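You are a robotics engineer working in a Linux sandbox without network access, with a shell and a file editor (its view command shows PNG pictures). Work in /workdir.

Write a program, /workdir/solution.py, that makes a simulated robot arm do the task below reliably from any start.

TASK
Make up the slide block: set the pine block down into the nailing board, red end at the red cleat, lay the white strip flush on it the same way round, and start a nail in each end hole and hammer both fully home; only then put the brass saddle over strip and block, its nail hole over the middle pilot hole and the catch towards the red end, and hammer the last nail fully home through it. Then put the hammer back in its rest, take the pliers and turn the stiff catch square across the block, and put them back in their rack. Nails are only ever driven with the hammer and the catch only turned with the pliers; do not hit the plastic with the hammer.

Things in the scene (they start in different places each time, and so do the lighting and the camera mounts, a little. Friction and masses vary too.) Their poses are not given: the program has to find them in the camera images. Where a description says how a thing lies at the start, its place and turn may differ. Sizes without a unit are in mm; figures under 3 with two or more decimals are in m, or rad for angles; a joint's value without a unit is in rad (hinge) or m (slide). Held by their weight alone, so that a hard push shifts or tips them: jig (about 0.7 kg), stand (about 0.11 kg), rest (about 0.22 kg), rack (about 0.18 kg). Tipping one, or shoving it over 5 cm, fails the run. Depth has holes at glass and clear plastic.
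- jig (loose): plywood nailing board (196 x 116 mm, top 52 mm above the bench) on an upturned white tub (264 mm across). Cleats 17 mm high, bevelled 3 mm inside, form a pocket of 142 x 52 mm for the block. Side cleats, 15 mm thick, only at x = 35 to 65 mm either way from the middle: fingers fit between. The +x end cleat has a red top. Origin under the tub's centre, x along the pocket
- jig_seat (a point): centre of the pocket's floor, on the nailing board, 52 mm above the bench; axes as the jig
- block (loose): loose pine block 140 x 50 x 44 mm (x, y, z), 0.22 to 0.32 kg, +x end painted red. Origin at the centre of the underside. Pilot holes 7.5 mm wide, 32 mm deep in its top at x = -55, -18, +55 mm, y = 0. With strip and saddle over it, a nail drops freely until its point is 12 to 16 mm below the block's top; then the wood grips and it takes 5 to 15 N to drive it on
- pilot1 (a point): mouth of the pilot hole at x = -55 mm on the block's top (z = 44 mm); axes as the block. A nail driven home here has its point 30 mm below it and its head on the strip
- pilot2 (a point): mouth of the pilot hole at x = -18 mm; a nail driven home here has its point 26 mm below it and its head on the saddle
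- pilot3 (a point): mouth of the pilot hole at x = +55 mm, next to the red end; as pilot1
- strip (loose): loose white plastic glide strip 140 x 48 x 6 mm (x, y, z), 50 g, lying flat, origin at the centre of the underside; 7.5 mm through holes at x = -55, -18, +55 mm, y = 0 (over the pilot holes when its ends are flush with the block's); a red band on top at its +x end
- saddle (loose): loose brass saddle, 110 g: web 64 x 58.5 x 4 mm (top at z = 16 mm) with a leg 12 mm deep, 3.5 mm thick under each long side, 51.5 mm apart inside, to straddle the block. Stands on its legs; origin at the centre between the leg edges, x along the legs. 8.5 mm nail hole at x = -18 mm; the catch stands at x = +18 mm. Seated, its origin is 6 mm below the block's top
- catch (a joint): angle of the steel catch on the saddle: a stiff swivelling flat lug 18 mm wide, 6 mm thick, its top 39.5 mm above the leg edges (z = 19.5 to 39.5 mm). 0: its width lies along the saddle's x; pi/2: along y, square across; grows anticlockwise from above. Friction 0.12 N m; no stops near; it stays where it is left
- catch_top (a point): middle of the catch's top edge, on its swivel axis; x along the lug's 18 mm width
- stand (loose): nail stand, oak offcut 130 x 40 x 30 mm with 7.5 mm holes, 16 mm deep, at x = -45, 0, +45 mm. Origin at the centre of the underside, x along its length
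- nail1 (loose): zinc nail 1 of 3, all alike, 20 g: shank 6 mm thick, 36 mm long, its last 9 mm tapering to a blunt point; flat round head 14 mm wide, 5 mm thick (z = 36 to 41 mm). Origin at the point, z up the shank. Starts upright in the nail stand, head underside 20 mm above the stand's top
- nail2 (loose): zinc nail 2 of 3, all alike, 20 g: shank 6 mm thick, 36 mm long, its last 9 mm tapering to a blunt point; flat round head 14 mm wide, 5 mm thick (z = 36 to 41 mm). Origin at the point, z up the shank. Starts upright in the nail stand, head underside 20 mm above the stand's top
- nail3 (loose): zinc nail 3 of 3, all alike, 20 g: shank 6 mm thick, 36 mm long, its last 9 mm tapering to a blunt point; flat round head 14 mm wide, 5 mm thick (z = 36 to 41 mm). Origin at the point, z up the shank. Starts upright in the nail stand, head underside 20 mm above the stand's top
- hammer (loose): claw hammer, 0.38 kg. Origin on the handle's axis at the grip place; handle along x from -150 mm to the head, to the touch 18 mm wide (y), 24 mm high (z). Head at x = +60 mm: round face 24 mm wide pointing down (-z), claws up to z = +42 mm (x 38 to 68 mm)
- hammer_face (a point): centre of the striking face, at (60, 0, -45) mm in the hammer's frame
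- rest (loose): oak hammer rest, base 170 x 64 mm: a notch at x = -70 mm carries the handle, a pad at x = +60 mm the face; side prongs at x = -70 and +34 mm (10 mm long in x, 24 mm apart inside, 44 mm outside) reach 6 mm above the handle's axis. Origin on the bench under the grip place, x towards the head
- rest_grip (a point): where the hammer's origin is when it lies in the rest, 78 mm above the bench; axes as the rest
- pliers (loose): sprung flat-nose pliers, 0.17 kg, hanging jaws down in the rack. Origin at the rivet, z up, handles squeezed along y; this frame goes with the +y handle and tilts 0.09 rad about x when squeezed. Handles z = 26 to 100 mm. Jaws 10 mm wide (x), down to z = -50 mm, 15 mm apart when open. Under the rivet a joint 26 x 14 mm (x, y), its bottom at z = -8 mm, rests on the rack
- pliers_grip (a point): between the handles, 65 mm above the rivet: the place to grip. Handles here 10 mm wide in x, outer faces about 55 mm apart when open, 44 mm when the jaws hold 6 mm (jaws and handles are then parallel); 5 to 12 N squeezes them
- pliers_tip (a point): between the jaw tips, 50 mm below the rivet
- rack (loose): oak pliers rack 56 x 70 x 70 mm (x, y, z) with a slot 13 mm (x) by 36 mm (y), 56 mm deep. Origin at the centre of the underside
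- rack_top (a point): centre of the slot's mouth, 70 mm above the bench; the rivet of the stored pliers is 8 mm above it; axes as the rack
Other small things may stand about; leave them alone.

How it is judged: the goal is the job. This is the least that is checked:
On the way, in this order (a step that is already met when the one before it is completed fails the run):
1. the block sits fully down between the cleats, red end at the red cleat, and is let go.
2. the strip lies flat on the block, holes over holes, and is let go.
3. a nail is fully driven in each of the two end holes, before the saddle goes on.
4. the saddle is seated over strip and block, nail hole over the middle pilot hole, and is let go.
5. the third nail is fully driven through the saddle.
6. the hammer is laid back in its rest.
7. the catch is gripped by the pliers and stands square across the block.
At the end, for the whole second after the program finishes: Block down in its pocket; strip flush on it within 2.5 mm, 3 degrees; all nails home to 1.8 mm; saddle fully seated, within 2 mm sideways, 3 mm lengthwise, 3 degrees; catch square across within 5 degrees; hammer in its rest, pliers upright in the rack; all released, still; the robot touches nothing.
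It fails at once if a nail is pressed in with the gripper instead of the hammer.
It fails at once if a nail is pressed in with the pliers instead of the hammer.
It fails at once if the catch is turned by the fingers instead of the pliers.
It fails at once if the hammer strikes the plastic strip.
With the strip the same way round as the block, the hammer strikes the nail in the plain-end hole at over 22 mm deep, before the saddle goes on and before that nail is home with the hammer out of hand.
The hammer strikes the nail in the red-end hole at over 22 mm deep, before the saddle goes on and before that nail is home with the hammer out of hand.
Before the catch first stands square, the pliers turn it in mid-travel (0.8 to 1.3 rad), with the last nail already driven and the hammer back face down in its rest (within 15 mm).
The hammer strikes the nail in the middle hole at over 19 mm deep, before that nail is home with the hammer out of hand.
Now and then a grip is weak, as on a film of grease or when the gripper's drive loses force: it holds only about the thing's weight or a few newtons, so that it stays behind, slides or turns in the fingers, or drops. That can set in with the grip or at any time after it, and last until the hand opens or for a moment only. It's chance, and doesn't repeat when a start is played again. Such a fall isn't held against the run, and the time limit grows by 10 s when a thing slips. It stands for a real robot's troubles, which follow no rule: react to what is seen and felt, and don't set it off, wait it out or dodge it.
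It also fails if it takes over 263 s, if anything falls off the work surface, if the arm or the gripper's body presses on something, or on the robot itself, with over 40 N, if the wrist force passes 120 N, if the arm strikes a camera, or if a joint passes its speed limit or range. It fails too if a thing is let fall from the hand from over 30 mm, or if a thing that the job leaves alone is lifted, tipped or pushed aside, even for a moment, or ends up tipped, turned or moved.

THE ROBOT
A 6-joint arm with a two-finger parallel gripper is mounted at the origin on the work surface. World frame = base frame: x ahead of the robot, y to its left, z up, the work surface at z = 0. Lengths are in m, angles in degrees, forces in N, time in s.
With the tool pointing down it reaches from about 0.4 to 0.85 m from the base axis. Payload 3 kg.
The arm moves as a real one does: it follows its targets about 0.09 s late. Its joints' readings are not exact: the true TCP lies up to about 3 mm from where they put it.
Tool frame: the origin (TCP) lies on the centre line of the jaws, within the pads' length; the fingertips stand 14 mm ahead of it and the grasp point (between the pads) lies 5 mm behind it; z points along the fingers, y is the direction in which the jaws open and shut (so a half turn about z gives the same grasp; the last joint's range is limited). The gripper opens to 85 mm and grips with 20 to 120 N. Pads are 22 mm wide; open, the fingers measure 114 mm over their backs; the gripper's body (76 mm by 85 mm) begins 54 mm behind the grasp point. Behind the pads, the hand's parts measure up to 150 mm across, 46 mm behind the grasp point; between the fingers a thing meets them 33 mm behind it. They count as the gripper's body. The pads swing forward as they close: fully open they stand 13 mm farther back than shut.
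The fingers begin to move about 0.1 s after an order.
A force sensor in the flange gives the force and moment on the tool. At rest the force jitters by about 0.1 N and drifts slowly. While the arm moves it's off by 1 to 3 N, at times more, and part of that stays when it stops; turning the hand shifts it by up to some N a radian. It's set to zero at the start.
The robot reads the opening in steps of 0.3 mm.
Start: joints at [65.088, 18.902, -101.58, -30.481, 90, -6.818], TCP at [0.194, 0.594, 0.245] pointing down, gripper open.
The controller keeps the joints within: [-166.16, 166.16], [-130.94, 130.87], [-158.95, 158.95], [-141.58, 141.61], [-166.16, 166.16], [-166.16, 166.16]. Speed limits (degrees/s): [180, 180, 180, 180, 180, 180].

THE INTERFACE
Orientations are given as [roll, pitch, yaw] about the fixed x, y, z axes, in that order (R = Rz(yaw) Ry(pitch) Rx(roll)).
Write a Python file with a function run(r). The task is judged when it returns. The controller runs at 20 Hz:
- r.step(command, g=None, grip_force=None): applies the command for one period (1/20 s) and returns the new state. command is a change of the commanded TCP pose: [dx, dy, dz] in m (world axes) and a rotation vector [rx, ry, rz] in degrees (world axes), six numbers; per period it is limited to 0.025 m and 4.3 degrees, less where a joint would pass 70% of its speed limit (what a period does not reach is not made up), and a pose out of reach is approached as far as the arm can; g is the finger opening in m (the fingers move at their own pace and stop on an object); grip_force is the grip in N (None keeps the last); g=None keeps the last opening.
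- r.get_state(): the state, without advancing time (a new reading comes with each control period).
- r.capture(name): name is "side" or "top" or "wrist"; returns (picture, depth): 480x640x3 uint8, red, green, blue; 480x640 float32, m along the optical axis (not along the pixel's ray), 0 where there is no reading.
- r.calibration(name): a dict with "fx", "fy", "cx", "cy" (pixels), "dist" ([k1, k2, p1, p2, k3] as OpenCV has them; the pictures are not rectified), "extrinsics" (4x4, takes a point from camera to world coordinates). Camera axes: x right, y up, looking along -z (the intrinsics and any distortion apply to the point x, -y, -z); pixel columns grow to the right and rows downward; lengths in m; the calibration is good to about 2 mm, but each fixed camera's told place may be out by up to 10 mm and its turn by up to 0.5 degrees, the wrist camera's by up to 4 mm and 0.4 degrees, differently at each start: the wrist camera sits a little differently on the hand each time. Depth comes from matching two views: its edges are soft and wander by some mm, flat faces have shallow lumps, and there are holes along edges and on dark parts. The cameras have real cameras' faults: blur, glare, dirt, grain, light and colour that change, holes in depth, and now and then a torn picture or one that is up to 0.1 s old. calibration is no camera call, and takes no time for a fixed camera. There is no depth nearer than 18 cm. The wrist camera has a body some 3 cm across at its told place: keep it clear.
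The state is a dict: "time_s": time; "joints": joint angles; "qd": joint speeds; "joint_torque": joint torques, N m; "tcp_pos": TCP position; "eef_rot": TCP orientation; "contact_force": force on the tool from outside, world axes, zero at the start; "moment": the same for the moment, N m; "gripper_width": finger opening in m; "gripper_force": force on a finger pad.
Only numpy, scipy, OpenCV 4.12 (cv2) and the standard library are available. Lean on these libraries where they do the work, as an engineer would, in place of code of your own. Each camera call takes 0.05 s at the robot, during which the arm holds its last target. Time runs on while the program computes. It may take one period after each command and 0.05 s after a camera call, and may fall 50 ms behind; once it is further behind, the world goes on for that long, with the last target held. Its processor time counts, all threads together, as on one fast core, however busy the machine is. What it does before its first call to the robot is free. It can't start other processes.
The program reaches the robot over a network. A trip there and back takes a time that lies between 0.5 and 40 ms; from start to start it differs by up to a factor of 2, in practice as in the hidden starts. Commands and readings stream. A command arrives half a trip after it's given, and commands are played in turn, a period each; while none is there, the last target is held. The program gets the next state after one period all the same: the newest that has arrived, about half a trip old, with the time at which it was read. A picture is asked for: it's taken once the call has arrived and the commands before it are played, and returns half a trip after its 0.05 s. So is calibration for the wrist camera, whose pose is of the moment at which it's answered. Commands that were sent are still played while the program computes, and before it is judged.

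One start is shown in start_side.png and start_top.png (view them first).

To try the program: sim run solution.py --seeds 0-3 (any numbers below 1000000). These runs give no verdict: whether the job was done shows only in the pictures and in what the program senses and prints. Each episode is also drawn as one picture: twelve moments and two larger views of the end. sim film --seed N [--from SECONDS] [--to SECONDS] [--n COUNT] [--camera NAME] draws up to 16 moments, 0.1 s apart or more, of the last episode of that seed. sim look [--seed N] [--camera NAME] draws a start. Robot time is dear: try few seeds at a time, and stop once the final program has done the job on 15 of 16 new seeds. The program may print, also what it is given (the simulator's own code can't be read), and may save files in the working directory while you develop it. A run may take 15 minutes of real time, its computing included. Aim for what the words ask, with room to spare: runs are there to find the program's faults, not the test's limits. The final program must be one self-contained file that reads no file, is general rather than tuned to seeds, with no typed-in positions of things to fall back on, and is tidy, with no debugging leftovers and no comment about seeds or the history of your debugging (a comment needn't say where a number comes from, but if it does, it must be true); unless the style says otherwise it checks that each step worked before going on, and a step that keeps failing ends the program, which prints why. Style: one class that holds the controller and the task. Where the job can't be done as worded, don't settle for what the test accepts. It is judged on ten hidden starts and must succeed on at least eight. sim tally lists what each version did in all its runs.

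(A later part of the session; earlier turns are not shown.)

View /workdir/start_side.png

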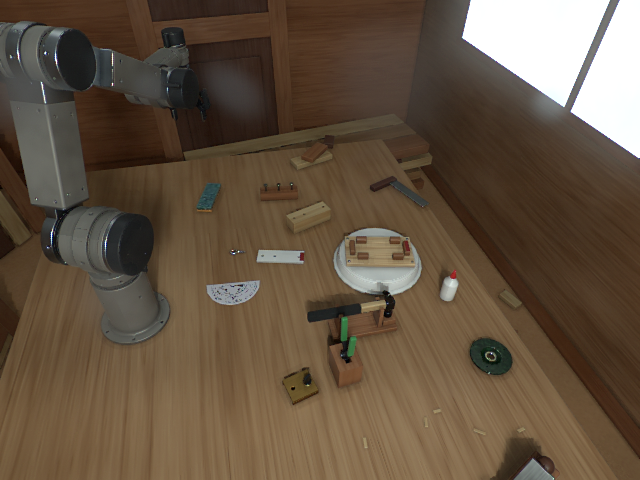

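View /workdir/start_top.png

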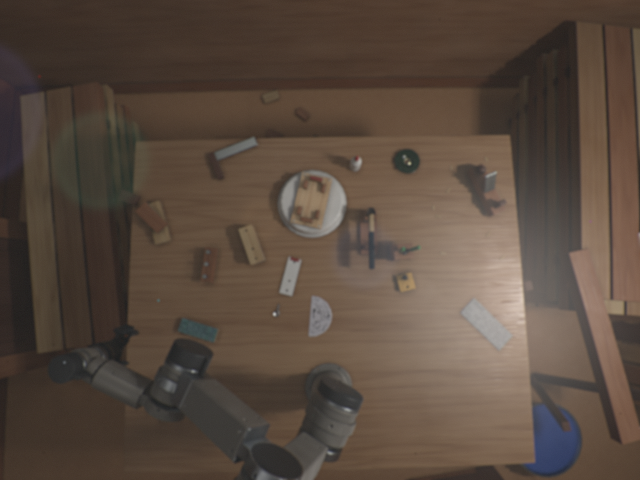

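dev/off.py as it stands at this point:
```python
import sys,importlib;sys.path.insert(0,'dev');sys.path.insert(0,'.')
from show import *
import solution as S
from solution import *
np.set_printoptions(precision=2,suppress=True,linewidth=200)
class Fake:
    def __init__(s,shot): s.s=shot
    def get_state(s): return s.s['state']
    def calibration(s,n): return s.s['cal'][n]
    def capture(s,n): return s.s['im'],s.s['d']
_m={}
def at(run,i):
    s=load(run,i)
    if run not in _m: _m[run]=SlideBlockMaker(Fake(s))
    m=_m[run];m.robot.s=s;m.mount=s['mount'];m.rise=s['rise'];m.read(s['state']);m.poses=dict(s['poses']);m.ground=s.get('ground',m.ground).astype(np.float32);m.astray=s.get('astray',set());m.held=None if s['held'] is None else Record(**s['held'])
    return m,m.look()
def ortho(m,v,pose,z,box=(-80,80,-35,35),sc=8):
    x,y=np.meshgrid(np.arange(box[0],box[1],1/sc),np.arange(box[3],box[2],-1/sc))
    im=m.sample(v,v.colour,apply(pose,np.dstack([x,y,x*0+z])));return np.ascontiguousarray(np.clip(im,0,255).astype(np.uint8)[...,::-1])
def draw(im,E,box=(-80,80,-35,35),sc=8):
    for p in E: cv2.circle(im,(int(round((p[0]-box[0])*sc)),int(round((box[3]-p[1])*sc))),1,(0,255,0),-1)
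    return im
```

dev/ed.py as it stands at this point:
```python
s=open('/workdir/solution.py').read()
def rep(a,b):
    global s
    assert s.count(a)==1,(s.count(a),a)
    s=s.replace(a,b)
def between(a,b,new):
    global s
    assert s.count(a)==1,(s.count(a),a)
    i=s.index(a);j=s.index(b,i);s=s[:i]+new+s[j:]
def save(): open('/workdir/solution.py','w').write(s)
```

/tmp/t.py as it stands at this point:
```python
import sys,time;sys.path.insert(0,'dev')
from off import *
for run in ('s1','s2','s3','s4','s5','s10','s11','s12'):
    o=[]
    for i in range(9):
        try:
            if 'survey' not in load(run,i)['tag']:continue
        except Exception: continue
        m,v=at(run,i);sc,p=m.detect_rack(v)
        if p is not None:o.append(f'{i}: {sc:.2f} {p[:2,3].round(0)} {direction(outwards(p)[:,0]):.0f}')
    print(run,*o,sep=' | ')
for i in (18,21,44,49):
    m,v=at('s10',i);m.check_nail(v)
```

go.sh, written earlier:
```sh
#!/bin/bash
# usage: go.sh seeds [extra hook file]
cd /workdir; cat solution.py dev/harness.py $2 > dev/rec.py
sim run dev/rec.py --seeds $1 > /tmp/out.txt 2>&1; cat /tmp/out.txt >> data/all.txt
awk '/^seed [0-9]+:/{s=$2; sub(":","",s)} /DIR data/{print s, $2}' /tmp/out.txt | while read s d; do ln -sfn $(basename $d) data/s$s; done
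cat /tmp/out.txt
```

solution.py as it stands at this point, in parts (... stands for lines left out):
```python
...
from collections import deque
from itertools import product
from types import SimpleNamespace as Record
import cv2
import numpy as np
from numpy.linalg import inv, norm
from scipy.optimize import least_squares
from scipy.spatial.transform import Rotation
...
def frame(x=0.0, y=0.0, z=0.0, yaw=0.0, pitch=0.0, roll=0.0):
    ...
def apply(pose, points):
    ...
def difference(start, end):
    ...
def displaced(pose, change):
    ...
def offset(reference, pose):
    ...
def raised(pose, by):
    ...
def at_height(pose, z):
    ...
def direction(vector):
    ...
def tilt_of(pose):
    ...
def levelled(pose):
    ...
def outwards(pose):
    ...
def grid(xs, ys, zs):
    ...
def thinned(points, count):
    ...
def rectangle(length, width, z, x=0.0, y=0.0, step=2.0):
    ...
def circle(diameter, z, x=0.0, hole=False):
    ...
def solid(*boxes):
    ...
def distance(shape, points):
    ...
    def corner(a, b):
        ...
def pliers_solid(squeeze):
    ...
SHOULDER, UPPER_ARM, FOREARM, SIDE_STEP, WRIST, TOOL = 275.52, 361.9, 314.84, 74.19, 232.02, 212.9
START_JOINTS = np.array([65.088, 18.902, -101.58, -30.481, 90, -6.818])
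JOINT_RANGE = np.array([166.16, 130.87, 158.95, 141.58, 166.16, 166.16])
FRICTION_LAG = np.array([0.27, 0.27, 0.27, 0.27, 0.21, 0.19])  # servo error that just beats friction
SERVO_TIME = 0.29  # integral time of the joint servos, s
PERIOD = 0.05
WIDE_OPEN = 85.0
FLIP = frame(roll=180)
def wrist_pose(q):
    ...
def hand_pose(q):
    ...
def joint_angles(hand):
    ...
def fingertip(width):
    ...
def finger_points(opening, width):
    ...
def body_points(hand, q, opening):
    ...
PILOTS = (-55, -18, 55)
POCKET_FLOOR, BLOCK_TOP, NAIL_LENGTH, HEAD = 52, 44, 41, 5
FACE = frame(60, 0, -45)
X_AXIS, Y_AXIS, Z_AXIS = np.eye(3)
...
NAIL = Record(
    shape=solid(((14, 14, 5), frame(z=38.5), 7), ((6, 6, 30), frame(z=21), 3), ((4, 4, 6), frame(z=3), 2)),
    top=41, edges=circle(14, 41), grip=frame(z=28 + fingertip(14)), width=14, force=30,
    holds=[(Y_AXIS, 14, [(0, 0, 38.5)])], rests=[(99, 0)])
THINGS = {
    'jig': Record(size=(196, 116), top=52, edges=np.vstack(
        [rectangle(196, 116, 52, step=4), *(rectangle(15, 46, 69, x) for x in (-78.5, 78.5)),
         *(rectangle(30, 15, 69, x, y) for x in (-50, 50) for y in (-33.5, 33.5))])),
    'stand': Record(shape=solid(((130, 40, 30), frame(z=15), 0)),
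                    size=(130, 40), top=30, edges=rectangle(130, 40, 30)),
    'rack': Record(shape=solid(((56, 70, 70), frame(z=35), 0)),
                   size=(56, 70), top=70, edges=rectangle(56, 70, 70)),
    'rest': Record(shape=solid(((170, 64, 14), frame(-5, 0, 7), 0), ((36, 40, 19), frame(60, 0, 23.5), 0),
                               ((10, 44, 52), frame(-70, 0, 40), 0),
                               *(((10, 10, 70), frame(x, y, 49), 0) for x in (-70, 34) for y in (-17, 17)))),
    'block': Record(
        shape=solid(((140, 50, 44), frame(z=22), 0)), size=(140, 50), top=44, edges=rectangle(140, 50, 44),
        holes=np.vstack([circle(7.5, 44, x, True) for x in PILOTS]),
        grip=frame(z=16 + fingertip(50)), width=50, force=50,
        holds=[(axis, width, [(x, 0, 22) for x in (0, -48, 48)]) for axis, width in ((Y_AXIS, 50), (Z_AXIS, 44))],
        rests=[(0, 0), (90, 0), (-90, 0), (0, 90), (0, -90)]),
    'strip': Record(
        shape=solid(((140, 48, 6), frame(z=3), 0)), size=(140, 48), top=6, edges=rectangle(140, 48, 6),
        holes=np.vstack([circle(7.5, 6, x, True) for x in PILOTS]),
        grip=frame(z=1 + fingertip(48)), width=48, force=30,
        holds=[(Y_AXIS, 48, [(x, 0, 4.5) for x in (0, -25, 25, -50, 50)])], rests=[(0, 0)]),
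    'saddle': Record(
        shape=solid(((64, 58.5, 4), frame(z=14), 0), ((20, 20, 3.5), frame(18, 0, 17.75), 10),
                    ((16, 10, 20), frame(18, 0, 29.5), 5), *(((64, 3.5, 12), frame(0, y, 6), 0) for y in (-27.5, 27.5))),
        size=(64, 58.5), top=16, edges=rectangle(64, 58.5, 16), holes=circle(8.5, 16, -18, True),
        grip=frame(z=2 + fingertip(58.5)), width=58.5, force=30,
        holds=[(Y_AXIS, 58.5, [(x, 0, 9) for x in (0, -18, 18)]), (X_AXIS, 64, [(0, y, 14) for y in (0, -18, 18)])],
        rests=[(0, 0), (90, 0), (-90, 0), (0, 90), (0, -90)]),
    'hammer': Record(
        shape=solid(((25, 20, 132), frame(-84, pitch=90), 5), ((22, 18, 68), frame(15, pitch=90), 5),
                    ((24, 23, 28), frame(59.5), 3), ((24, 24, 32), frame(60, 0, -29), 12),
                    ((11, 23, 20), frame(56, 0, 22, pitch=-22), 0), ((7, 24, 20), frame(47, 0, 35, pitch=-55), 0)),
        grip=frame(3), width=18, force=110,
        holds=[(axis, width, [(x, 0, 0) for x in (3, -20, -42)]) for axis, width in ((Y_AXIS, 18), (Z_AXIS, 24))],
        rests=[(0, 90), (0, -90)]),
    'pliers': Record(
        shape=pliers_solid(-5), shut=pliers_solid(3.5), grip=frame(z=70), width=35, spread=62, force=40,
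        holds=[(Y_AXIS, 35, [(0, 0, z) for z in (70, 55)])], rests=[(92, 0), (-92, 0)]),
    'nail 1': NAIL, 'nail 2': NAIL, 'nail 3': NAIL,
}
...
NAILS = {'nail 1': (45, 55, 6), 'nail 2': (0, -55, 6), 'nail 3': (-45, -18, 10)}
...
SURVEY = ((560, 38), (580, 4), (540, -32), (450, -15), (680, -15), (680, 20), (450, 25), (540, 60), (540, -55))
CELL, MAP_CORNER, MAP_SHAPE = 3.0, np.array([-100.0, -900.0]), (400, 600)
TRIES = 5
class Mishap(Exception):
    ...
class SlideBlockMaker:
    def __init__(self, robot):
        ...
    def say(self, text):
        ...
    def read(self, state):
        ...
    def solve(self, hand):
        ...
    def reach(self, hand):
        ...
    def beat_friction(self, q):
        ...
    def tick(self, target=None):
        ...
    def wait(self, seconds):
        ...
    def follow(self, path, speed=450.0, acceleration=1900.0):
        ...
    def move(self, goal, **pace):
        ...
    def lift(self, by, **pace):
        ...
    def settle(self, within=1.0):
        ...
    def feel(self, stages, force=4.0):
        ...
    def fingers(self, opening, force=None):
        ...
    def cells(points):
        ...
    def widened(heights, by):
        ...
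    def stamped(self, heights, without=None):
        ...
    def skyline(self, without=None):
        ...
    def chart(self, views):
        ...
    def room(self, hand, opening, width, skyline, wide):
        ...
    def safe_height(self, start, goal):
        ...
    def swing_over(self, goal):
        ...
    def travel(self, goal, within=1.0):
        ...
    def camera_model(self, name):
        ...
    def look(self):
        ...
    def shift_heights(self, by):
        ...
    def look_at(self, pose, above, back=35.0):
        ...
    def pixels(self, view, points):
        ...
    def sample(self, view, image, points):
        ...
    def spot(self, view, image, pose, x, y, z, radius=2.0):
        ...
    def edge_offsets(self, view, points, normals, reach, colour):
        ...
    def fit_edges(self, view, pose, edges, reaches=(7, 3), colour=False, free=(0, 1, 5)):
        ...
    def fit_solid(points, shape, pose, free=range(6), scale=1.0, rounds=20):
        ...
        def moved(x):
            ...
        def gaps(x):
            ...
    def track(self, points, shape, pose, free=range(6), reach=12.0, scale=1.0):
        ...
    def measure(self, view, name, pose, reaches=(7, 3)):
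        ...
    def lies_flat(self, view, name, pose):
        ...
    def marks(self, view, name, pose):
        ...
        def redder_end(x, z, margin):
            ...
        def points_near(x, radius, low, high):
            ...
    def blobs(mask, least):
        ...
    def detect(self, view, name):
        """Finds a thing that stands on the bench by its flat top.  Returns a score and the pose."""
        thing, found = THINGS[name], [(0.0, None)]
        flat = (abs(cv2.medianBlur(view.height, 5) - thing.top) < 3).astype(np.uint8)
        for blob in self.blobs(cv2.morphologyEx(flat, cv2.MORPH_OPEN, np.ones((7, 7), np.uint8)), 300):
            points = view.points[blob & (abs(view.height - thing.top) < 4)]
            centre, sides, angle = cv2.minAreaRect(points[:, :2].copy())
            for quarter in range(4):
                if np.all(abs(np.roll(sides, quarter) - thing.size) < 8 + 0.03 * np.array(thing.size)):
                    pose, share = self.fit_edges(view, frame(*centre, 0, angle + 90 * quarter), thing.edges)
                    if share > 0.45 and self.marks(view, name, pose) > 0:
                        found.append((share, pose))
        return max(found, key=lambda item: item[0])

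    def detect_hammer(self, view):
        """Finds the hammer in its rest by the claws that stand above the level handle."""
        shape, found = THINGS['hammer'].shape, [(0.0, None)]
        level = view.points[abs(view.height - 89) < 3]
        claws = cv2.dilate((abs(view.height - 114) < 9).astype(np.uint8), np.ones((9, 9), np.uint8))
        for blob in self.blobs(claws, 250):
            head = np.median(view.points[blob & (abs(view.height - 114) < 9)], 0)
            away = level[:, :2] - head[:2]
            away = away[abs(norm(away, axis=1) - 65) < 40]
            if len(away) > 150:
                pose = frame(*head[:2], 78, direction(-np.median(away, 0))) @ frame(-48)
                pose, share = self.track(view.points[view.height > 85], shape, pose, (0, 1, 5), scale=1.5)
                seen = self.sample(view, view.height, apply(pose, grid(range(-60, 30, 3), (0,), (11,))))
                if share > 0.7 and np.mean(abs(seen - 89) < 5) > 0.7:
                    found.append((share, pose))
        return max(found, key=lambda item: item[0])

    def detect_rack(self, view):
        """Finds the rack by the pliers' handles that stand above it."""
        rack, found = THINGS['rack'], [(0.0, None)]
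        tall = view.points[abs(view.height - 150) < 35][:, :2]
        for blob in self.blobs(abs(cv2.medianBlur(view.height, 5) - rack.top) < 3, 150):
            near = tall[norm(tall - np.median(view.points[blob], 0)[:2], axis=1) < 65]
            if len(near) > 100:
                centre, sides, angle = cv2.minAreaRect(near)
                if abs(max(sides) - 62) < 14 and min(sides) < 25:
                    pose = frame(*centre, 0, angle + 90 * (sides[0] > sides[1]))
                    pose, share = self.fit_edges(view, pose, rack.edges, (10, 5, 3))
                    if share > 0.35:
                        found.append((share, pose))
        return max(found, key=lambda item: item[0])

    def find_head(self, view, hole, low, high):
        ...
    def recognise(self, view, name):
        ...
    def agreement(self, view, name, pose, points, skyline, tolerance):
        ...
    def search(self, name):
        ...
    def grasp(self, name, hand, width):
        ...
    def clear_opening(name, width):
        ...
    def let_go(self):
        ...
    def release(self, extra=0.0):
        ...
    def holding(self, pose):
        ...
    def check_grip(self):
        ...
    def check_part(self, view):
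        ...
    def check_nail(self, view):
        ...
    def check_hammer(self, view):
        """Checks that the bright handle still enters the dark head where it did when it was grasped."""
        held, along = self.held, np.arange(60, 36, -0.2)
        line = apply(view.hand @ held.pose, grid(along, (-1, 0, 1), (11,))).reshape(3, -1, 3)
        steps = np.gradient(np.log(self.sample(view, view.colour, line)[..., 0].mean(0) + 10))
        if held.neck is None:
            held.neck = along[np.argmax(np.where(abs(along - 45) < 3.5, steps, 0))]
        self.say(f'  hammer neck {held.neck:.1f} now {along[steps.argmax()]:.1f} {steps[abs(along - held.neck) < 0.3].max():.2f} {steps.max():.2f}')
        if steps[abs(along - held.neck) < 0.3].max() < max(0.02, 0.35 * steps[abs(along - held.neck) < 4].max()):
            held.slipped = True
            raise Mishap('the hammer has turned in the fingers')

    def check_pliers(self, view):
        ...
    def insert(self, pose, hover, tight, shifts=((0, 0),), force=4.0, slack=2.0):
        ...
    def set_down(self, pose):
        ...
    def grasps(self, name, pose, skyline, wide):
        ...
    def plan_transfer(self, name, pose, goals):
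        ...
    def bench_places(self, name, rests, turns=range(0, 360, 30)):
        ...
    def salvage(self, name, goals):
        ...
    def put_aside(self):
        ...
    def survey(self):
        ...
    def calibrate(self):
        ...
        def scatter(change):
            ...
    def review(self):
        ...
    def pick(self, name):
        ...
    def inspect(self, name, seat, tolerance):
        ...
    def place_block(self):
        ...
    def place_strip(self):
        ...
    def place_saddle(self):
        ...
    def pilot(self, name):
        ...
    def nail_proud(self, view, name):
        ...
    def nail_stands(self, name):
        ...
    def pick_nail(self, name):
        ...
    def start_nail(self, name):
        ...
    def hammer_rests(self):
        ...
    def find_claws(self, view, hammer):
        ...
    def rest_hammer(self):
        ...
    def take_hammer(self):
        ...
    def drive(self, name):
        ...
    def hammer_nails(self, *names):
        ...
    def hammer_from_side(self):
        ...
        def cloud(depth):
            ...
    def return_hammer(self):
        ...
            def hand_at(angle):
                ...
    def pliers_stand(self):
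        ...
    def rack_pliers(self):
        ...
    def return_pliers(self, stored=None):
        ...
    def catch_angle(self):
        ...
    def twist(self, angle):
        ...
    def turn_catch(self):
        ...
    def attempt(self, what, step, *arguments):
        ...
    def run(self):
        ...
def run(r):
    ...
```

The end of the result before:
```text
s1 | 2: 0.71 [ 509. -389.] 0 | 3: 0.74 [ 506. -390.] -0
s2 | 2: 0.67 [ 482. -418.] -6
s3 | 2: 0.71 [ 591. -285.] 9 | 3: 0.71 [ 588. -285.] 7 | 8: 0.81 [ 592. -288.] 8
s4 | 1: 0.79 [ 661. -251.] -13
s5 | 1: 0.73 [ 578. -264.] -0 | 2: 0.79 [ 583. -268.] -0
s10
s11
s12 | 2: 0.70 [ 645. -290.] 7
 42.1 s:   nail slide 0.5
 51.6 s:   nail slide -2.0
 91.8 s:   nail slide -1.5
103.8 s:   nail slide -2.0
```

```bash
cd /workdir && cat > /tmp/t2.py <<'E'
import sys,time;sys.path.insert(0,'dev')
from off import *
for run,ids in (('s10',(1,2,3)),('s11',(1,2)),('s12',(2,4)),('s2',(2,3)),('s4',(2,))):
    for i in ids:
        m,v=at(run,i)
        tall = v.points[abs(v.height - 150) < 35]
        for blob in m.blobs(abs(cv2.medianBlur(v.height, 5) - 70) < 3, 150):
            c=np.median(v.points[blob], 0)[:2]
            near = tall[norm(tall[:,:2] - c, axis=1) < 65]
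            if len(near)>20:
                centre, sides, angle = cv2.minAreaRect(near[:,:2].copy())
                pose = frame(*centre, 0, angle + 90 * (sides[0] > sides[1]))
                p,sh=m.fit_edges(v, pose, THINGS['rack'].edges, (10, 5, 3))
                print(run,i,blob.sum(),c,len(near),np.round(centre),np.round(sides),angle,sh,offset(pose,p),near[:,2].max())
E
python3 /tmp/t2.py
```

```text
s10 2 2361 [ 540.28 -426.65] 990 [ 547. -437.] [80. 15.] 88.87590026855469 0.8174603174603174 [-1.18 -8.55  0.    0.    0.   -1.08] 176.71735
s10 3 2018 [ 530.9  -414.49] 407 [ 539. -415.] [36. 13.] 71.23674011230469 0.30952380952380953 [-1.65 12.72  0.    0.    0.   14.77] 162.02747
s11 2 2030 [ 484.21 -460.64] 1332 [ 468. -482.] [25. 80.] 6.338450908660889 0.6507936507936508 [4.45 7.4  0.   0.   0.   0.06] 177.85954
s11 2 212 [ 454.73 -501.45] 1335 [ 468. -484.] [26. 83.] 4.461057186126709 0.6587301587301587 [4.28 9.16 0.   0.   0.   1.87] 177.85954
s12 2 1782 [ 630.21 -295.64] 878 [ 643. -289.] [14. 59.] 7.856499671936035 0.6984126984126984 [ 1.47 -1.36  0.    0.    0.   -0.45] 177.19742
s12 2 352 [ 666.62 -282.28] 878 [ 643. -289.] [14. 59.] 7.856499671936035 0.6984126984126984 [ 1.47 -1.36  0.    0.    0.   -0.45] 177.19742
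s12 4 1315 [ 658.64 -278.24] 800 [ 643. -293.] [77. 26.] 83.32167053222656 0.6349206349206349 [ 0.63 -6.63  0.    0.    0.   14.77] 176.25319
s12 4 276 [ 624.39 -303.27] 800 [ 643. -293.] [77. 26.] 83.32167053222656 0.6349206349206349 [ 0.63 -6.63  0.    0.    0.   14.77] 176.25319
s2 2 1661 [ 496.47 -410.53] 886 [ 479. -422.] [75. 22.] 81.81291961669922 0.6746031746031746 [-2.94 -4.27  0.    0.    0.    2.67] 176.89198
s2 2 370 [ 459.73 -433.39] 886 [ 479. -422.] [75. 22.] 81.81291961669922 0.6746031746031746 [-2.94 -4.27  0.    0.    0.    2.67] 176.89198
s2 3 2615 [ 485.66 -409.45] 755 [ 479. -406.] [40. 18.] 82.9327621459961 0.3968253968253968 [-1.43  2.63  0.    0.    0.    0.06] 175.87022
s4 2 2146 [ 651.86 -263.8 ] 1327 [ 669. -253.] [66. 29.] 79.96375274658203 0.753968253968254 [ 5.03  1.81  0.    0.    0.   -1.58] 177.19217
s4 2 303 [ 688.22 -238.28] 1327 [ 669. -253.] [66. 29.] 79.96375274658203 0.753968253968254 [ 5.03  1.81  0.    0.    0.   -1.58] 177.19217
```

```bash
cd /workdir && python3 - <<'E'
import sys;sys.path.insert(0,'dev')
from ed import *
between("        tall = view.points[abs(view.height - 150) < 35][:, :2]","        return max(found",'''        tall = view.points[cv2.erode((abs(view.height - 150) < 35).astype(np.uint8), None) > 0][:, :2]
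        for blob in self.blobs(abs(cv2.medianBlur(view.height, 5) - rack.top) < 3, 150):
            near = tall[norm(tall - np.median(view.points[blob], 0)[:2], axis=1) < 65]
            if len(near) > 100:
                centre, sides, angle = cv2.minAreaRect(near)
                if 45 < max(sides) < 90 and min(sides) < 35:
                    pliers, share = self.track(view.points[view.height > 80], THINGS['pliers'].shape,
                                               frame(*centre, 78, angle + 90 * (sides[0] > sides[1])), (0, 1, 5),
                                               scale=1.5)
                    pose, outline = self.fit_edges(view, at_height(pliers, 0), rack.edges)
                    if share > 0.6 and outline > 0.35:
                        found.append((outline, pose))
''')
save()
E
python3 /tmp/t.py
```

```text
s1 | 2: 0.74 [ 509. -389.] 0 | 3: 0.72 [ 506. -390.] -0
s2 | 2: 0.69 [ 482. -418.] -6
s3 | 2: 0.72 [ 591. -285.] 9 | 3: 0.67 [ 588. -285.] 7 | 4: 0.63 [ 589. -282.] 8 | 8: 0.80 [ 592. -288.] 8
s4 | 1: 0.41 [ 664. -239.] -13 | 2: 0.75 [ 664. -254.] -12
s5 | 1: 0.44 [ 578. -254.] -1 | 2: 0.79 [ 583. -268.] -0 | 3: 0.68 [ 581. -267.] -0 | 4: 0.63 [ 581. -264.] 1 | 8: 0.79 [ 583. -271.] -1
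s10 | 2: 0.83 [ 548. -429.] -2
s11 | 2: 0.64 [ 472. -475.] 6
s12 | 2: 0.70 [ 645. -290.] 8 | 4: 0.67 [ 644. -286.] 8
 42.1 s:   nail slide 0.5
 51.6 s:   nail slide -2.0
 91.8 s:   nail slide -1.5
103.8 s:   nail slide -2.0
```

```bash
cd /workdir && sed -i 's/if share > 0.6 and outline > 0.35:/if share > 0.6 and outline > 0.5:/' solution.py && dev/go.sh 11-14 | grep -v "hammer neck"
```

```text
seed 11: ran (174.86 s, 1.1 s of it while the program computed)
  peaks (forces smoothed over 0.04 s; joint_speed as a share of its limit): {'wrist_N': 29.79, 'joint_speed': 0.45}
  printed:
    DIR data/run_221493_28663
      4.6 s: finding the things: done
     11.8 s:   mount [ 1.47  0.25  0.    0.32 -0.17  0.14] 0.08
     14.0 s:   bench 2.98
     14.0 s: calibrating: done
     15.9 s:   room block 16.0 76.9
     21.5 s:   in hand 0.84 0.89 [ 0.8  0.   0.8  0.  -0.6  0. ]
     23.3 s:   insert block (0, 0) short None error [-0.04 -0.1   0.49  0.    0.01 -0.01]
     25.1 s:   block placed [ 0.37 -0.27  0.    0.    0.   -0.14] share 0.98 flat True marks 0.36
     25.1 s: setting the block: done
     25.1 s:   room strip 1.0 62.2
     30.2 s:   in hand 0.66 0.82 [ 0.9  0.   0.3  0.  -0.7 -0. ]
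     31.1 s:   insert strip (0, 0) short None error [-0.1  -0.05  0.17  0.01  0.04 -0.  ]
     32.9 s:   strip placed [ 0.66 -0.25  0.    0.    0.   -0.16] share 0.97 flat True marks 1.43
     32.9 s: laying the strip: done
     38.9 s:   nail slide -4.0
     41.7 s:   insert nail 1 (0, 0) short None error [-0.05 -0.17  0.46  0.    0.01 -0.02]
     43.6 s:   nail 1 head [-0.1  4.1 19.9] proud 8.45
     43.6 s: starting the red end nail: done
     49.3 s:   nail slide -2.0
     51.5 s:   insert nail 2 (0, 0) short None error [-0.04 -0.05  0.48  0.    0.01 -0.  ]
     53.3 s:   nail 2 head [-0.1  2.1 20.4] proud 8.96
     53.3 s: starting the plain end nail: done
     55.2 s:   hammer 0.97 rest 0.95 2.3 0.6 0.1 claws True
     63.0 s:   nail 1 head [ 0.9  0.5 11. ] proud -0.21
     67.3 s:   nail 2 head [ 0.7 -0.4 11. ] proud -0.05
     71.2 s:   insert hammer (0, 0) short None error [-0.08  0.04  0.45  0.01  0.01  0.03]
     73.2 s:   hammer 0.95 rest 0.95 -0.1 0.6 0.0 claws True
     73.2 s: hammering the end nails: done
     74.8 s:   block outline [ 0.    0.24  0.    0.    0.   -0.15] 0.66
     74.8 s:   room saddle 2.0 57.4
     81.1 s:   in hand 0.60 0.86 [0.6 0.  0.3 0.  1.6 0. ]
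     81.1 s: the saddle has moved in the fingers
     83.9 s:   insert saddle (0, 0) short 0.5323878140687839 error [ 0.4  -0.04  0.9  -0.01 -0.1  -0.  ]
     85.8 s:   saddle placed [-0.8  -0.27  0.    0.    0.   -0.25] share 0.90 flat True marks 616.00
     85.8 s: seating the saddle: done
     91.3 s:   nail slide -0.5
     93.9 s:   insert nail 3 (0, 0) short None error [-0.06 -0.11  0.49 -0.03  0.01  0.02]
     95.8 s:   nail 3 head [-0.   2.5 19.3] proud 3.77
     95.8 s: starting the middle nail: done
     97.7 s:   hammer 0.97 rest 0.94 -0.1 0.9 0.3 claws True
    100.3 s: hammering the middle nail: the hammer has turned in the fingers
    102.5 s:   hammer 0.96 rest 0.94 0.4 4.4 1.2 claws True
    105.6 s: hammering the middle nail: cannot make out how the hammer lies
    106.8 s:   hammer 0.96 rest 0.94 0.2 4.1 0.8 claws True
    109.6 s: found the hammer at [ 553. -230.   78.], tilted 5 degrees
    118.8 s:   insert hammer (0, 0) short 3.5669096791015704 error [ 0.36 -0.36  3.73 -0.05 -0.09 -0.01]
    124.0 s:   hammer 0.95 rest 0.95 -2.4 0.8 -0.6 claws True
    127.4 s:   hammer 0.96 rest 0.95 -2.3 0.3 -0.5 claws True
    134.4 s:   nail 3 head [-0.   0.9 15.5] proud 0.31
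    138.2 s:   insert hammer (0, 0) short None error [-0.04  0.09  0.44  0.02  0.    0.01]
    140.1 s:   hammer 0.97 rest 0.96 0.1 2.1 0.8 claws True
    140.1 s: hammering the middle nail: done
    141.8 s:   catch -154.8 -153.6 1.00 377
    144.3 s:   pliers in rack 0.97 [-0.4 -0.2  1.2 -0.1  0.7 -0. ]
    149.5 s:   pliers 0.94 1991 [ 0.1  0.  -0.7  0.   0.2 -0. ]
    151.5 s:   pliers on the catch 40.8
    155.4 s:   catch 95.3 94.4 1.00 246
    156.1 s:   pliers 0.91 2100 [ 0.3 -0.  -0.7  0.  -0.3  0. ]
    158.1 s:   pliers on the catch 40.8
    161.0 s:   catch 85.8 84.9 1.00 260
    161.7 s:   pliers 0.93 1645 [ 0.2  0.   0.1 -0.   0.2 -0. ]
    163.7 s:   pliers on the catch 40.8
    166.5 s:   catch 90.4 88.8 1.00 258
    168.2 s:   pliers 0.92 1911 [-0.1  0.  -0.4 -0.   0.4 -0. ]
    171.7 s:   insert pliers (0, 0) short 1.0906900011225673 error [ 0.3  -0.4   1.4  -0.09 -0.08 -0.  ]
    173.4 s:   pliers in rack 0.97 [-0.9  1.   1.3 -0.1  0.5  0. ]
    173.4 s: turning the catch: done
    173.4 s: the slide block is made up
seed 12: ran (138.54 s, 0.39 s of it while the program computed)
  peaks (forces smoothed over 0.04 s; joint_speed as a share of its limit): {'wrist_N': 34.42, 'joint_speed': 0.43}
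  printed:
    DIR data/run_221493_28664
      4.7 s: finding the things: done
     11.9 s:   mount [-2.6  -0.33  0.   -0.2  -0.07  0.71] 0.06
     14.6 s:   bench -1.86
     14.6 s: calibrating: done
     16.3 s:   room block 16.0 76.9
     21.5 s:   in hand 0.71 0.75 [ 3.2 -0.   1.5  0.  -3.3  0. ]
     23.3 s:   insert block (0, 0) short None error [-0.13 -0.31  0.37  0.    0.02 -0.03]
     25.2 s:   block placed [-0.92 -0.29  0.    0.    0.   -0.15] share 1.00 flat True marks 0.68
     25.2 s: setting the block: done
     25.2 s:   room strip 1.0 22.6
     30.3 s:   in hand 0.81 0.88 [ 0.6  0.   0.4 -0.  -1.1 -0. ]
     31.9 s:   insert strip (0, 0) short None error [-0.18  0.    0.38  0.    0.01 -0.  ]
     33.6 s:   strip placed [-0.03 -0.08  0.    0.    0.   -0.2 ] share 0.99 flat True marks 1.27
     33.6 s: laying the strip: done
     39.2 s:   nail slide 1.0
     42.5 s:   insert nail 1 (0, 0) short None error [-0.09 -0.44  0.37  0.    0.02 -0.03]
     44.3 s:   nail 1 head [ 0.6  4.4 19.4] proud 8.61
     44.3 s: starting the red end nail: done
     49.8 s:   nail slide -0.5
     53.1 s:   insert nail 2 (0, 0) short None error [-0.07 -0.31  0.41  0.    0.01 -0.03]
     54.9 s:   nail 2 head [-0.   3.3 19.4] proud 8.71
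     54.9 s: starting the plain end nail: done
     56.5 s:   hammer 0.95 rest 0.95 1.6 0.9 1.0 claws True
     59.3 s: hammering the end nails: the hammer has turned in the fingers
     61.5 s:   hammer 0.92 rest 0.97 2.2 0.2 -0.4 claws True
     69.3 s:   nail 1 head [ 1.7  1.2 10.9] proud 0.01
     73.5 s:   nail 2 head [ 1.9  1.1 10.6] proud -0.13
     77.0 s:   insert hammer (0, 0) short None error [-0.06  0.01  0.48  0.    0.01  0.03]
     78.7 s:   hammer 0.95 rest 0.95 0.1 0.6 1.7 claws True
     78.7 s: hammering the end nails: done
     80.5 s:   block outline [ 0.    0.53  0.    0.    0.   -0.13] 0.63
     80.5 s:   room saddle 2.0 51.2
     86.8 s:   in hand 0.61 0.89 [ 0.9  0.   0.3  0.   1.8 -0. ]
     86.8 s: the saddle has moved in the fingers
     89.8 s:   insert saddle (0, 0) short 0.5830012302938883 error [ 0.26  0.22  0.94 -0.   -0.07  0.01]
     91.6 s:   saddle placed [-0.99  0.02  0.    0.    0.    0.34] share 0.97 flat True marks 560.00
     91.6 s: seating the saddle: done
     96.9 s:   nail slide -1.5
     99.5 s:   insert nail 3 (0, 0) short None error [-0.07 -0.1   0.45 -0.03  0.01  0.  ]
    101.3 s:   nail 3 head [-0.4  2.3 18.5] proud 3.78
    101.3 s: starting the middle nail: done
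    102.9 s:   hammer 0.96 rest 0.95 0.1 -0.6 0.2 claws True
    109.3 s:   nail 3 head [-0.   1.6 14.8] proud -0.14
    110.4 s: hammering the middle nail: the hammer has turned in the fingers
    111.9 s:   side 0.87 745 [ 8.6 -0.  -4.   0.   5.2 -0. ]
    116.9 s:   hammer 0.90 rest 0.96 4.0 0.5 0.9 claws True
    116.9 s: hammering the middle nail: done
    118.6 s:   catch -137.3 -138.2 1.00 407
    120.5 s:   pliers in rack 0.97 [-0.2 -0.2  0.5 -0.   0.7  0. ]
    124.9 s:   pliers 0.94 2078 [ 0.1  0.  -0.6  0.  -0.2 -0. ]
    126.9 s:   pliers on the catch 40.8
    130.4 s:   catch 91.3 91.0 0.99 239
    132.1 s:   pliers 0.94 1736 [ 0.1  0.  -0.6  0.  -0.5 -0. ]
    135.2 s:   insert pliers (0, 0) short 0.5045742143879579 error [ 0.12 -0.37  0.88 -0.04 -0.05 -0.02]
    137.1 s:   pliers in rack 0.97 [-0.2  0.1  0.5 -0.2  0.4  0. ]
    137.1 s: turning the catch: done
    137.1 s: the slide block is made up
seed 13: ran (144.9 s, 0.23 s of it while the program computed)
  peaks (forces smoothed over 0.04 s; joint_speed as a share of its limit): {'wrist_N': 27.54, 'joint_speed': 0.43}
  printed:
    DIR data/run_221493_28665
      4.8 s: finding the things: done
     12.4 s:   mount [-0.36  1.36  0.    0.16  0.25  0.34] 0.13
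     15.1 s:   bench -1.75
     15.1 s: calibrating: done
     17.0 s:   room block 16.0 76.9
     23.1 s:   in hand 0.73 0.79 [ 0.9  0.  -0.4 -0.  -1.2 -0. ]
     24.9 s:   insert block (0, 0) short None error [-0.17 -0.21  0.33  0.    0.02 -0.02]
     26.6 s:   block placed [ 0.01 -0.37  0.    0.    0.   -0.11] share 0.99 flat True marks 0.57
     26.6 s: setting the block: done
     26.6 s:   room strip 1.0 62.2
     32.1 s:   in hand 0.71 0.83 [ 0.8 -0.   0.2  0.  -0.1  0. ]
     34.1 s:   insert strip (0, 0) short None error [ 0.07 -0.4   0.59 -0.   -0.02 -0.03]
     35.6 s:   strip placed [ 0.09 -0.48  0.    0.    0.   -0.14] share 0.97 flat True marks 1.20
     35.6 s: laying the strip: done
     41.7 s:   nail slide 1.0
     43.9 s:   insert nail 1 (0, 0) short None error [-0.13 -0.32  0.34  0.    0.02 -0.02]
     45.7 s:   nail 1 head [ 0.5  2.  20.4] proud 9.68
     45.7 s: starting the red end nail: done
     51.4 s:   nail slide 1.0
     53.7 s:   insert nail 2 (0, 0) short None error [-0.07 -0.2   0.41  0.    0.01 -0.02]
     55.5 s:   nail 2 head [-0.1  2.8 18.9] proud 8.28
     55.5 s: starting the plain end nail: done
     56.8 s:   hammer 0.95 rest 0.95 1.3 -0.7 -0.2 claws True
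     64.6 s:   nail 1 head [ 0.8  0.7 10.8] proud -0.01
     68.8 s:   nail 2 head [ 0.9  0.6 10.4] proud -0.14
     72.2 s:   insert hammer (0, 0) short None error [-0.05  0.01  0.45  0.    0.01  0.04]
     73.9 s:   hammer 0.96 rest 0.95 0.3 1.2 0.7 claws True
     73.9 s: hammering the end nails: done
     75.7 s:   block outline [ 0.    0.09  0.    0.    0.   -0.81] 0.64
     75.7 s:   room saddle 2.0 56.7
     82.9 s:   in hand 0.68 0.72 [-7.1  0.  -9.6 -0.  10.2  0. ]
     85.9 s:   insert saddle (0, 0) short None error [-0.11  0.33  0.35  0.    0.02  0.02]
     87.6 s:   saddle placed [-0.72  0.28  0.    0.    0.   -0.39] share 0.98 flat True marks 544.00
     87.6 s: seating the saddle: done
     93.3 s:   nail slide -2.0
     95.8 s:   insert nail 3 (0, 0) short None error [-0.08  0.    0.37  0.    0.01  0.  ]
     97.5 s:   nail 3 head [-0.4  2.4 19.1] proud 4.31
     97.5 s: starting the middle nail: done
     99.0 s:   hammer 0.94 rest 0.95 -0.1 -0.4 -0.3 claws True
    103.3 s: hammering the middle nail: the hammer has turned in the fingers
    105.6 s:   side 0.88 890 [-1.5 -0.  -1.6 -0.   4.5  0. ]
    110.5 s:   hammer 0.95 rest 0.94 -1.9 -0.9 1.3 claws True
    117.5 s:   nail 3 head [ 0.   2.1 15. ] proud 0.20
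    121.0 s:   insert hammer (0, 0) short None error [-0.04  0.03  0.44  0.01  0.   -0.04]
    122.7 s:   hammer 0.94 rest 0.97 0.3 1.0 -0.1 claws True
    122.7 s: hammering the middle nail: done
    124.4 s:   catch -163.9 -165.7 1.00 409
    126.0 s:   pliers in rack 0.98 [ 0.1 -0.3  0.3 -0.3  0.5  0. ]
    130.2 s:   pliers 0.94 2073 [ 0.5 -0.  -0.9  0.  -0.2 -0. ]
    132.2 s:   pliers on the catch 40.8
    136.3 s:   catch 90.8 90.9 1.00 270
    138.2 s:   pliers 0.97 2142 [-0.1 -0.   0.1 -0.   0.1 -0. ]
    141.6 s:   insert pliers (0, 0) short 0.2650216705873163 error [ 0.12 -0.1   0.66 -0.04 -0.02  0.01]
    143.4 s:   pliers in rack 0.97 [-0.5  0.1  0.4 -0.2  0.5  0. ]
    143.4 s: turning the catch: done
    143.4 s: the slide block is made up
seed 14: ran (188.19 s, 1.4 s of it while the program computed)
  peaks (forces smoothed over 0.04 s; joint_speed as a share of its limit): {'wrist_N': 28.58, 'joint_speed': 0.45}
  printed:
    DIR data/run_221493_28666
      5.9 s: finding the things: done
     12.8 s:   mount [ 0.67  0.84 -0.   -0.18  0.07  0.55] 0.05
     15.4 s:   bench -0.01
     15.4 s: calibrating: done
     17.4 s:   room block 16.0 76.9
     22.4 s:   in hand 0.82 0.90 [ 1.3  0.   0.6  0.  -1.  -0. ]
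     24.2 s:   insert block (0, 0) short None error [-0.14 -0.01  0.27  0.    0.02 -0.  ]
     25.9 s:   block placed [-0.16  0.2   0.    0.    0.   -0.33] share 0.99 flat True marks 0.43
     25.9 s: setting the block: done
     25.9 s:   room strip 1.0 62.2
     31.1 s:   in hand 0.73 0.87 [ 1.  -0.   1.   0.  -0.3 -0. ]
     32.0 s:   insert strip (0, 0) short None error [ 0.22 -0.27  0.69 -0.01 -0.06 -0.02]
     33.5 s:   strip placed [ 0.38 -0.15  0.    0.    0.   -0.28] share 0.98 flat True marks 1.07
     33.5 s: laying the strip: done
     40.3 s:   nail slide -2.0
     42.5 s:   insert nail 1 (0, 0) short None error [-0.09 -0.27  0.29  0.    0.02 -0.02]
     44.4 s:   nail 1 head [ 0.1  4.  19.6] proud 8.66
     44.4 s: starting the red end nail: done
     50.7 s:   nail slide -0.5
     52.9 s:   insert nail 2 (0, 0) short None error [-0.09 -0.26  0.35  0.    0.01 -0.02]
     54.8 s:   nail 2 head [ 0.5  3.  19.5] proud 8.43
     54.8 s: starting the plain end nail: done
     56.3 s:   hammer 0.95 rest 0.94 2.2 -0.3 -0.0 claws True
     64.5 s:   nail 1 head [ 1.2  0.4 11.1] proud -0.04
     68.6 s:   nail 2 head [ 1.1 -0.1 11. ] proud -0.07
     72.2 s:   insert hammer (0, 0) short None error [-0.08  0.02  0.39  0.01  0.01  0.01]
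     74.1 s:   hammer 0.96 rest 0.95 -0.5 0.2 1.0 claws True
     74.1 s: hammering the end nails: done
     76.0 s:   block outline [-0.    0.24  0.    0.    0.    0.03] 0.67
     76.0 s:   room saddle 2.0 61.2
     83.2 s:   in hand 0.61 0.91 [ 1.7  0.   2.  -0.   1.6  0. ]
     83.2 s: the saddle has moved in the fingers
     86.5 s:   insert saddle (0, 0) short 2.114047013707662 error [ 0.93 -0.12  2.52 -0.01 -0.24 -0.  ]
     87.5 s:   insert saddle (0, 0.7) short 2.183627476514957 error [ 0.31  0.17  2.61  0.01 -0.13  0.04]
     88.4 s:   insert saddle (0, -0.7) short 2.2008592917440666 error [ 0.94  0.44  2.58  0.   -0.21  0.06]
     89.7 s:   insert saddle (0, 1.4) short 2.153654897745156 error [ 0.7   0.36  2.55 -0.   -0.19  0.01]
     91.0 s:   insert saddle (0, -1.4) short 2.2113861573844815 error [ 0.75 -0.17  2.53  0.01 -0.19  0.  ]
     92.0 s:   insert saddle (0, 2.1) short 2.25992268273734 error [ 0.42  0.29  2.61 -0.01 -0.13 -0.  ]
     93.9 s:   insert saddle (0, -2.1) short 2.2240345788359406 error [ 0.52 -0.43  2.51 -0.   -0.13 -0.07]
     95.5 s:   insert saddle (0, 0) short 2.2040275443799544 error [ 0.33  0.34  2.57 -0.02 -0.13  0.07]
     97.2 s:   saddle placed [-2.47  0.32  0.    0.    0.    0.  ] share 0.98 flat True marks 582.00
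     97.2 s: seating the saddle: the saddle does not sit right
     97.9 s:   block outline [-0.    0.53  0.    0.    0.    0.3 ] 0.33
    100.8 s: found the saddle at [696.  -7.  90.], tilted 0 degrees
    100.8 s:   room saddle 39.7 49.2
    105.2 s:   in hand 0.67 0.93 [ 1.8 -0.   2.2 -0.   1.3 -0. ]
    105.2 s: the saddle has moved in the fingers
    107.8 s:   insert saddle (0, 0) short 1.8705665713343222 error [ 0.77 -0.39  2.27 -0.02 -0.2   0.01]
    109.4 s:   saddle placed [-2.04 -0.38  0.    0.    0.   -0.14] share 0.96 flat True marks 576.00
    109.4 s: seating the saddle: the saddle does not sit right
    110.1 s:   block outline [-0.    0.24  0.    0.    0.    0.23] 0.33
    112.9 s: found the saddle at [695.  -8.  90.], tilted 0 degrees
    112.9 s:   room saddle 39.7 49.2
    117.4 s:   in hand 0.70 0.86 [ 0.9 -0.   0.8  0.   1.   0. ]
    119.7 s:   insert saddle (0, 0) short None error [-0.19  0.14  0.17 -0.01  0.04 -0.02]
    121.4 s:   saddle placed [-0.33  0.07  0.    0.    0.   -0.24] share 0.94 flat True marks 545.00
    121.4 s: seating the saddle: done
    127.8 s:   nail slide -1.0
    131.0 s:   insert nail 3 (0, 0) short None error [-0.11 -0.45  0.35 -0.02  0.02 -0.03]
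    132.8 s:   nail 3 head [-0.3  2.6 18.7] proud 3.75
    132.8 s: starting the middle nail: done
    134.5 s:   hammer 0.95 rest 0.95 -0.5 -0.0 0.7 claws True
    139.1 s: hammering the middle nail: the hammer has turned in the fingers
    141.8 s:   side 0.88 1043 [-5.4 -0.  -3.5  0.   7.6  0. ]
    146.9 s:   hammer 0.96 rest 0.94 1.0 -1.5 0.1 claws True
    153.5 s:   nail 3 head [ 0.6  1.5 15.4] proud 0.18
    157.2 s:   insert hammer (0, 0) short None error [-0.29 -0.23  0.37 -0.    0.02 -0.01]
    159.2 s:   hammer 0.96 rest 0.95 -0.3 -0.4 0.9 claws True
    159.2 s: hammering the middle nail: done
    161.0 s:   catch -147.5 -147.6 1.00 423
    162.8 s:   pliers in rack 0.98 [-0.2 -0.3  0.6 -0.3  0.7 -0. ]
    167.5 s:   pliers 0.95 2168 [ 0.6 -0.  -0.5 -0.   0.2  0. ]
    169.5 s:   pliers on the catch 40.8
    173.3 s:   catch 93.8 93.1 1.00 264
    174.0 s:   pliers 0.93 2166 [ 0.5  0.  -0.5 -0.  -0.2  0. ]
    176.5 s:   pliers on the catch 40.8
    179.3 s:   catch 88.3 88.0 1.00 275
    181.6 s:   pliers 0.94 2158 [-0.1 -0.   0.1  0.   0.3 -0. ]
    184.8 s:   insert pliers (0, 0) short 0.7838065423461842 error [ 0.39 -0.14  1.16 -0.02 -0.1  -0.  ]
    186.6 s:   pliers in rack 0.97 [-1.  -0.4  0.6 -0.5  0.4  0. ]
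    186.6 s: turning the catch: done
    186.6 s: the slide block is made up
seed 11 drawn, picture: /workdir/pics/film_15_11.png
seed 12 drawn, picture: /workdir/pics/film_15_12.png
seed 13 drawn, picture: /workdir/pics/film_15_13.png
seed 14 drawn, picture: /workdir/pics/film_15_14.png
4 run
```

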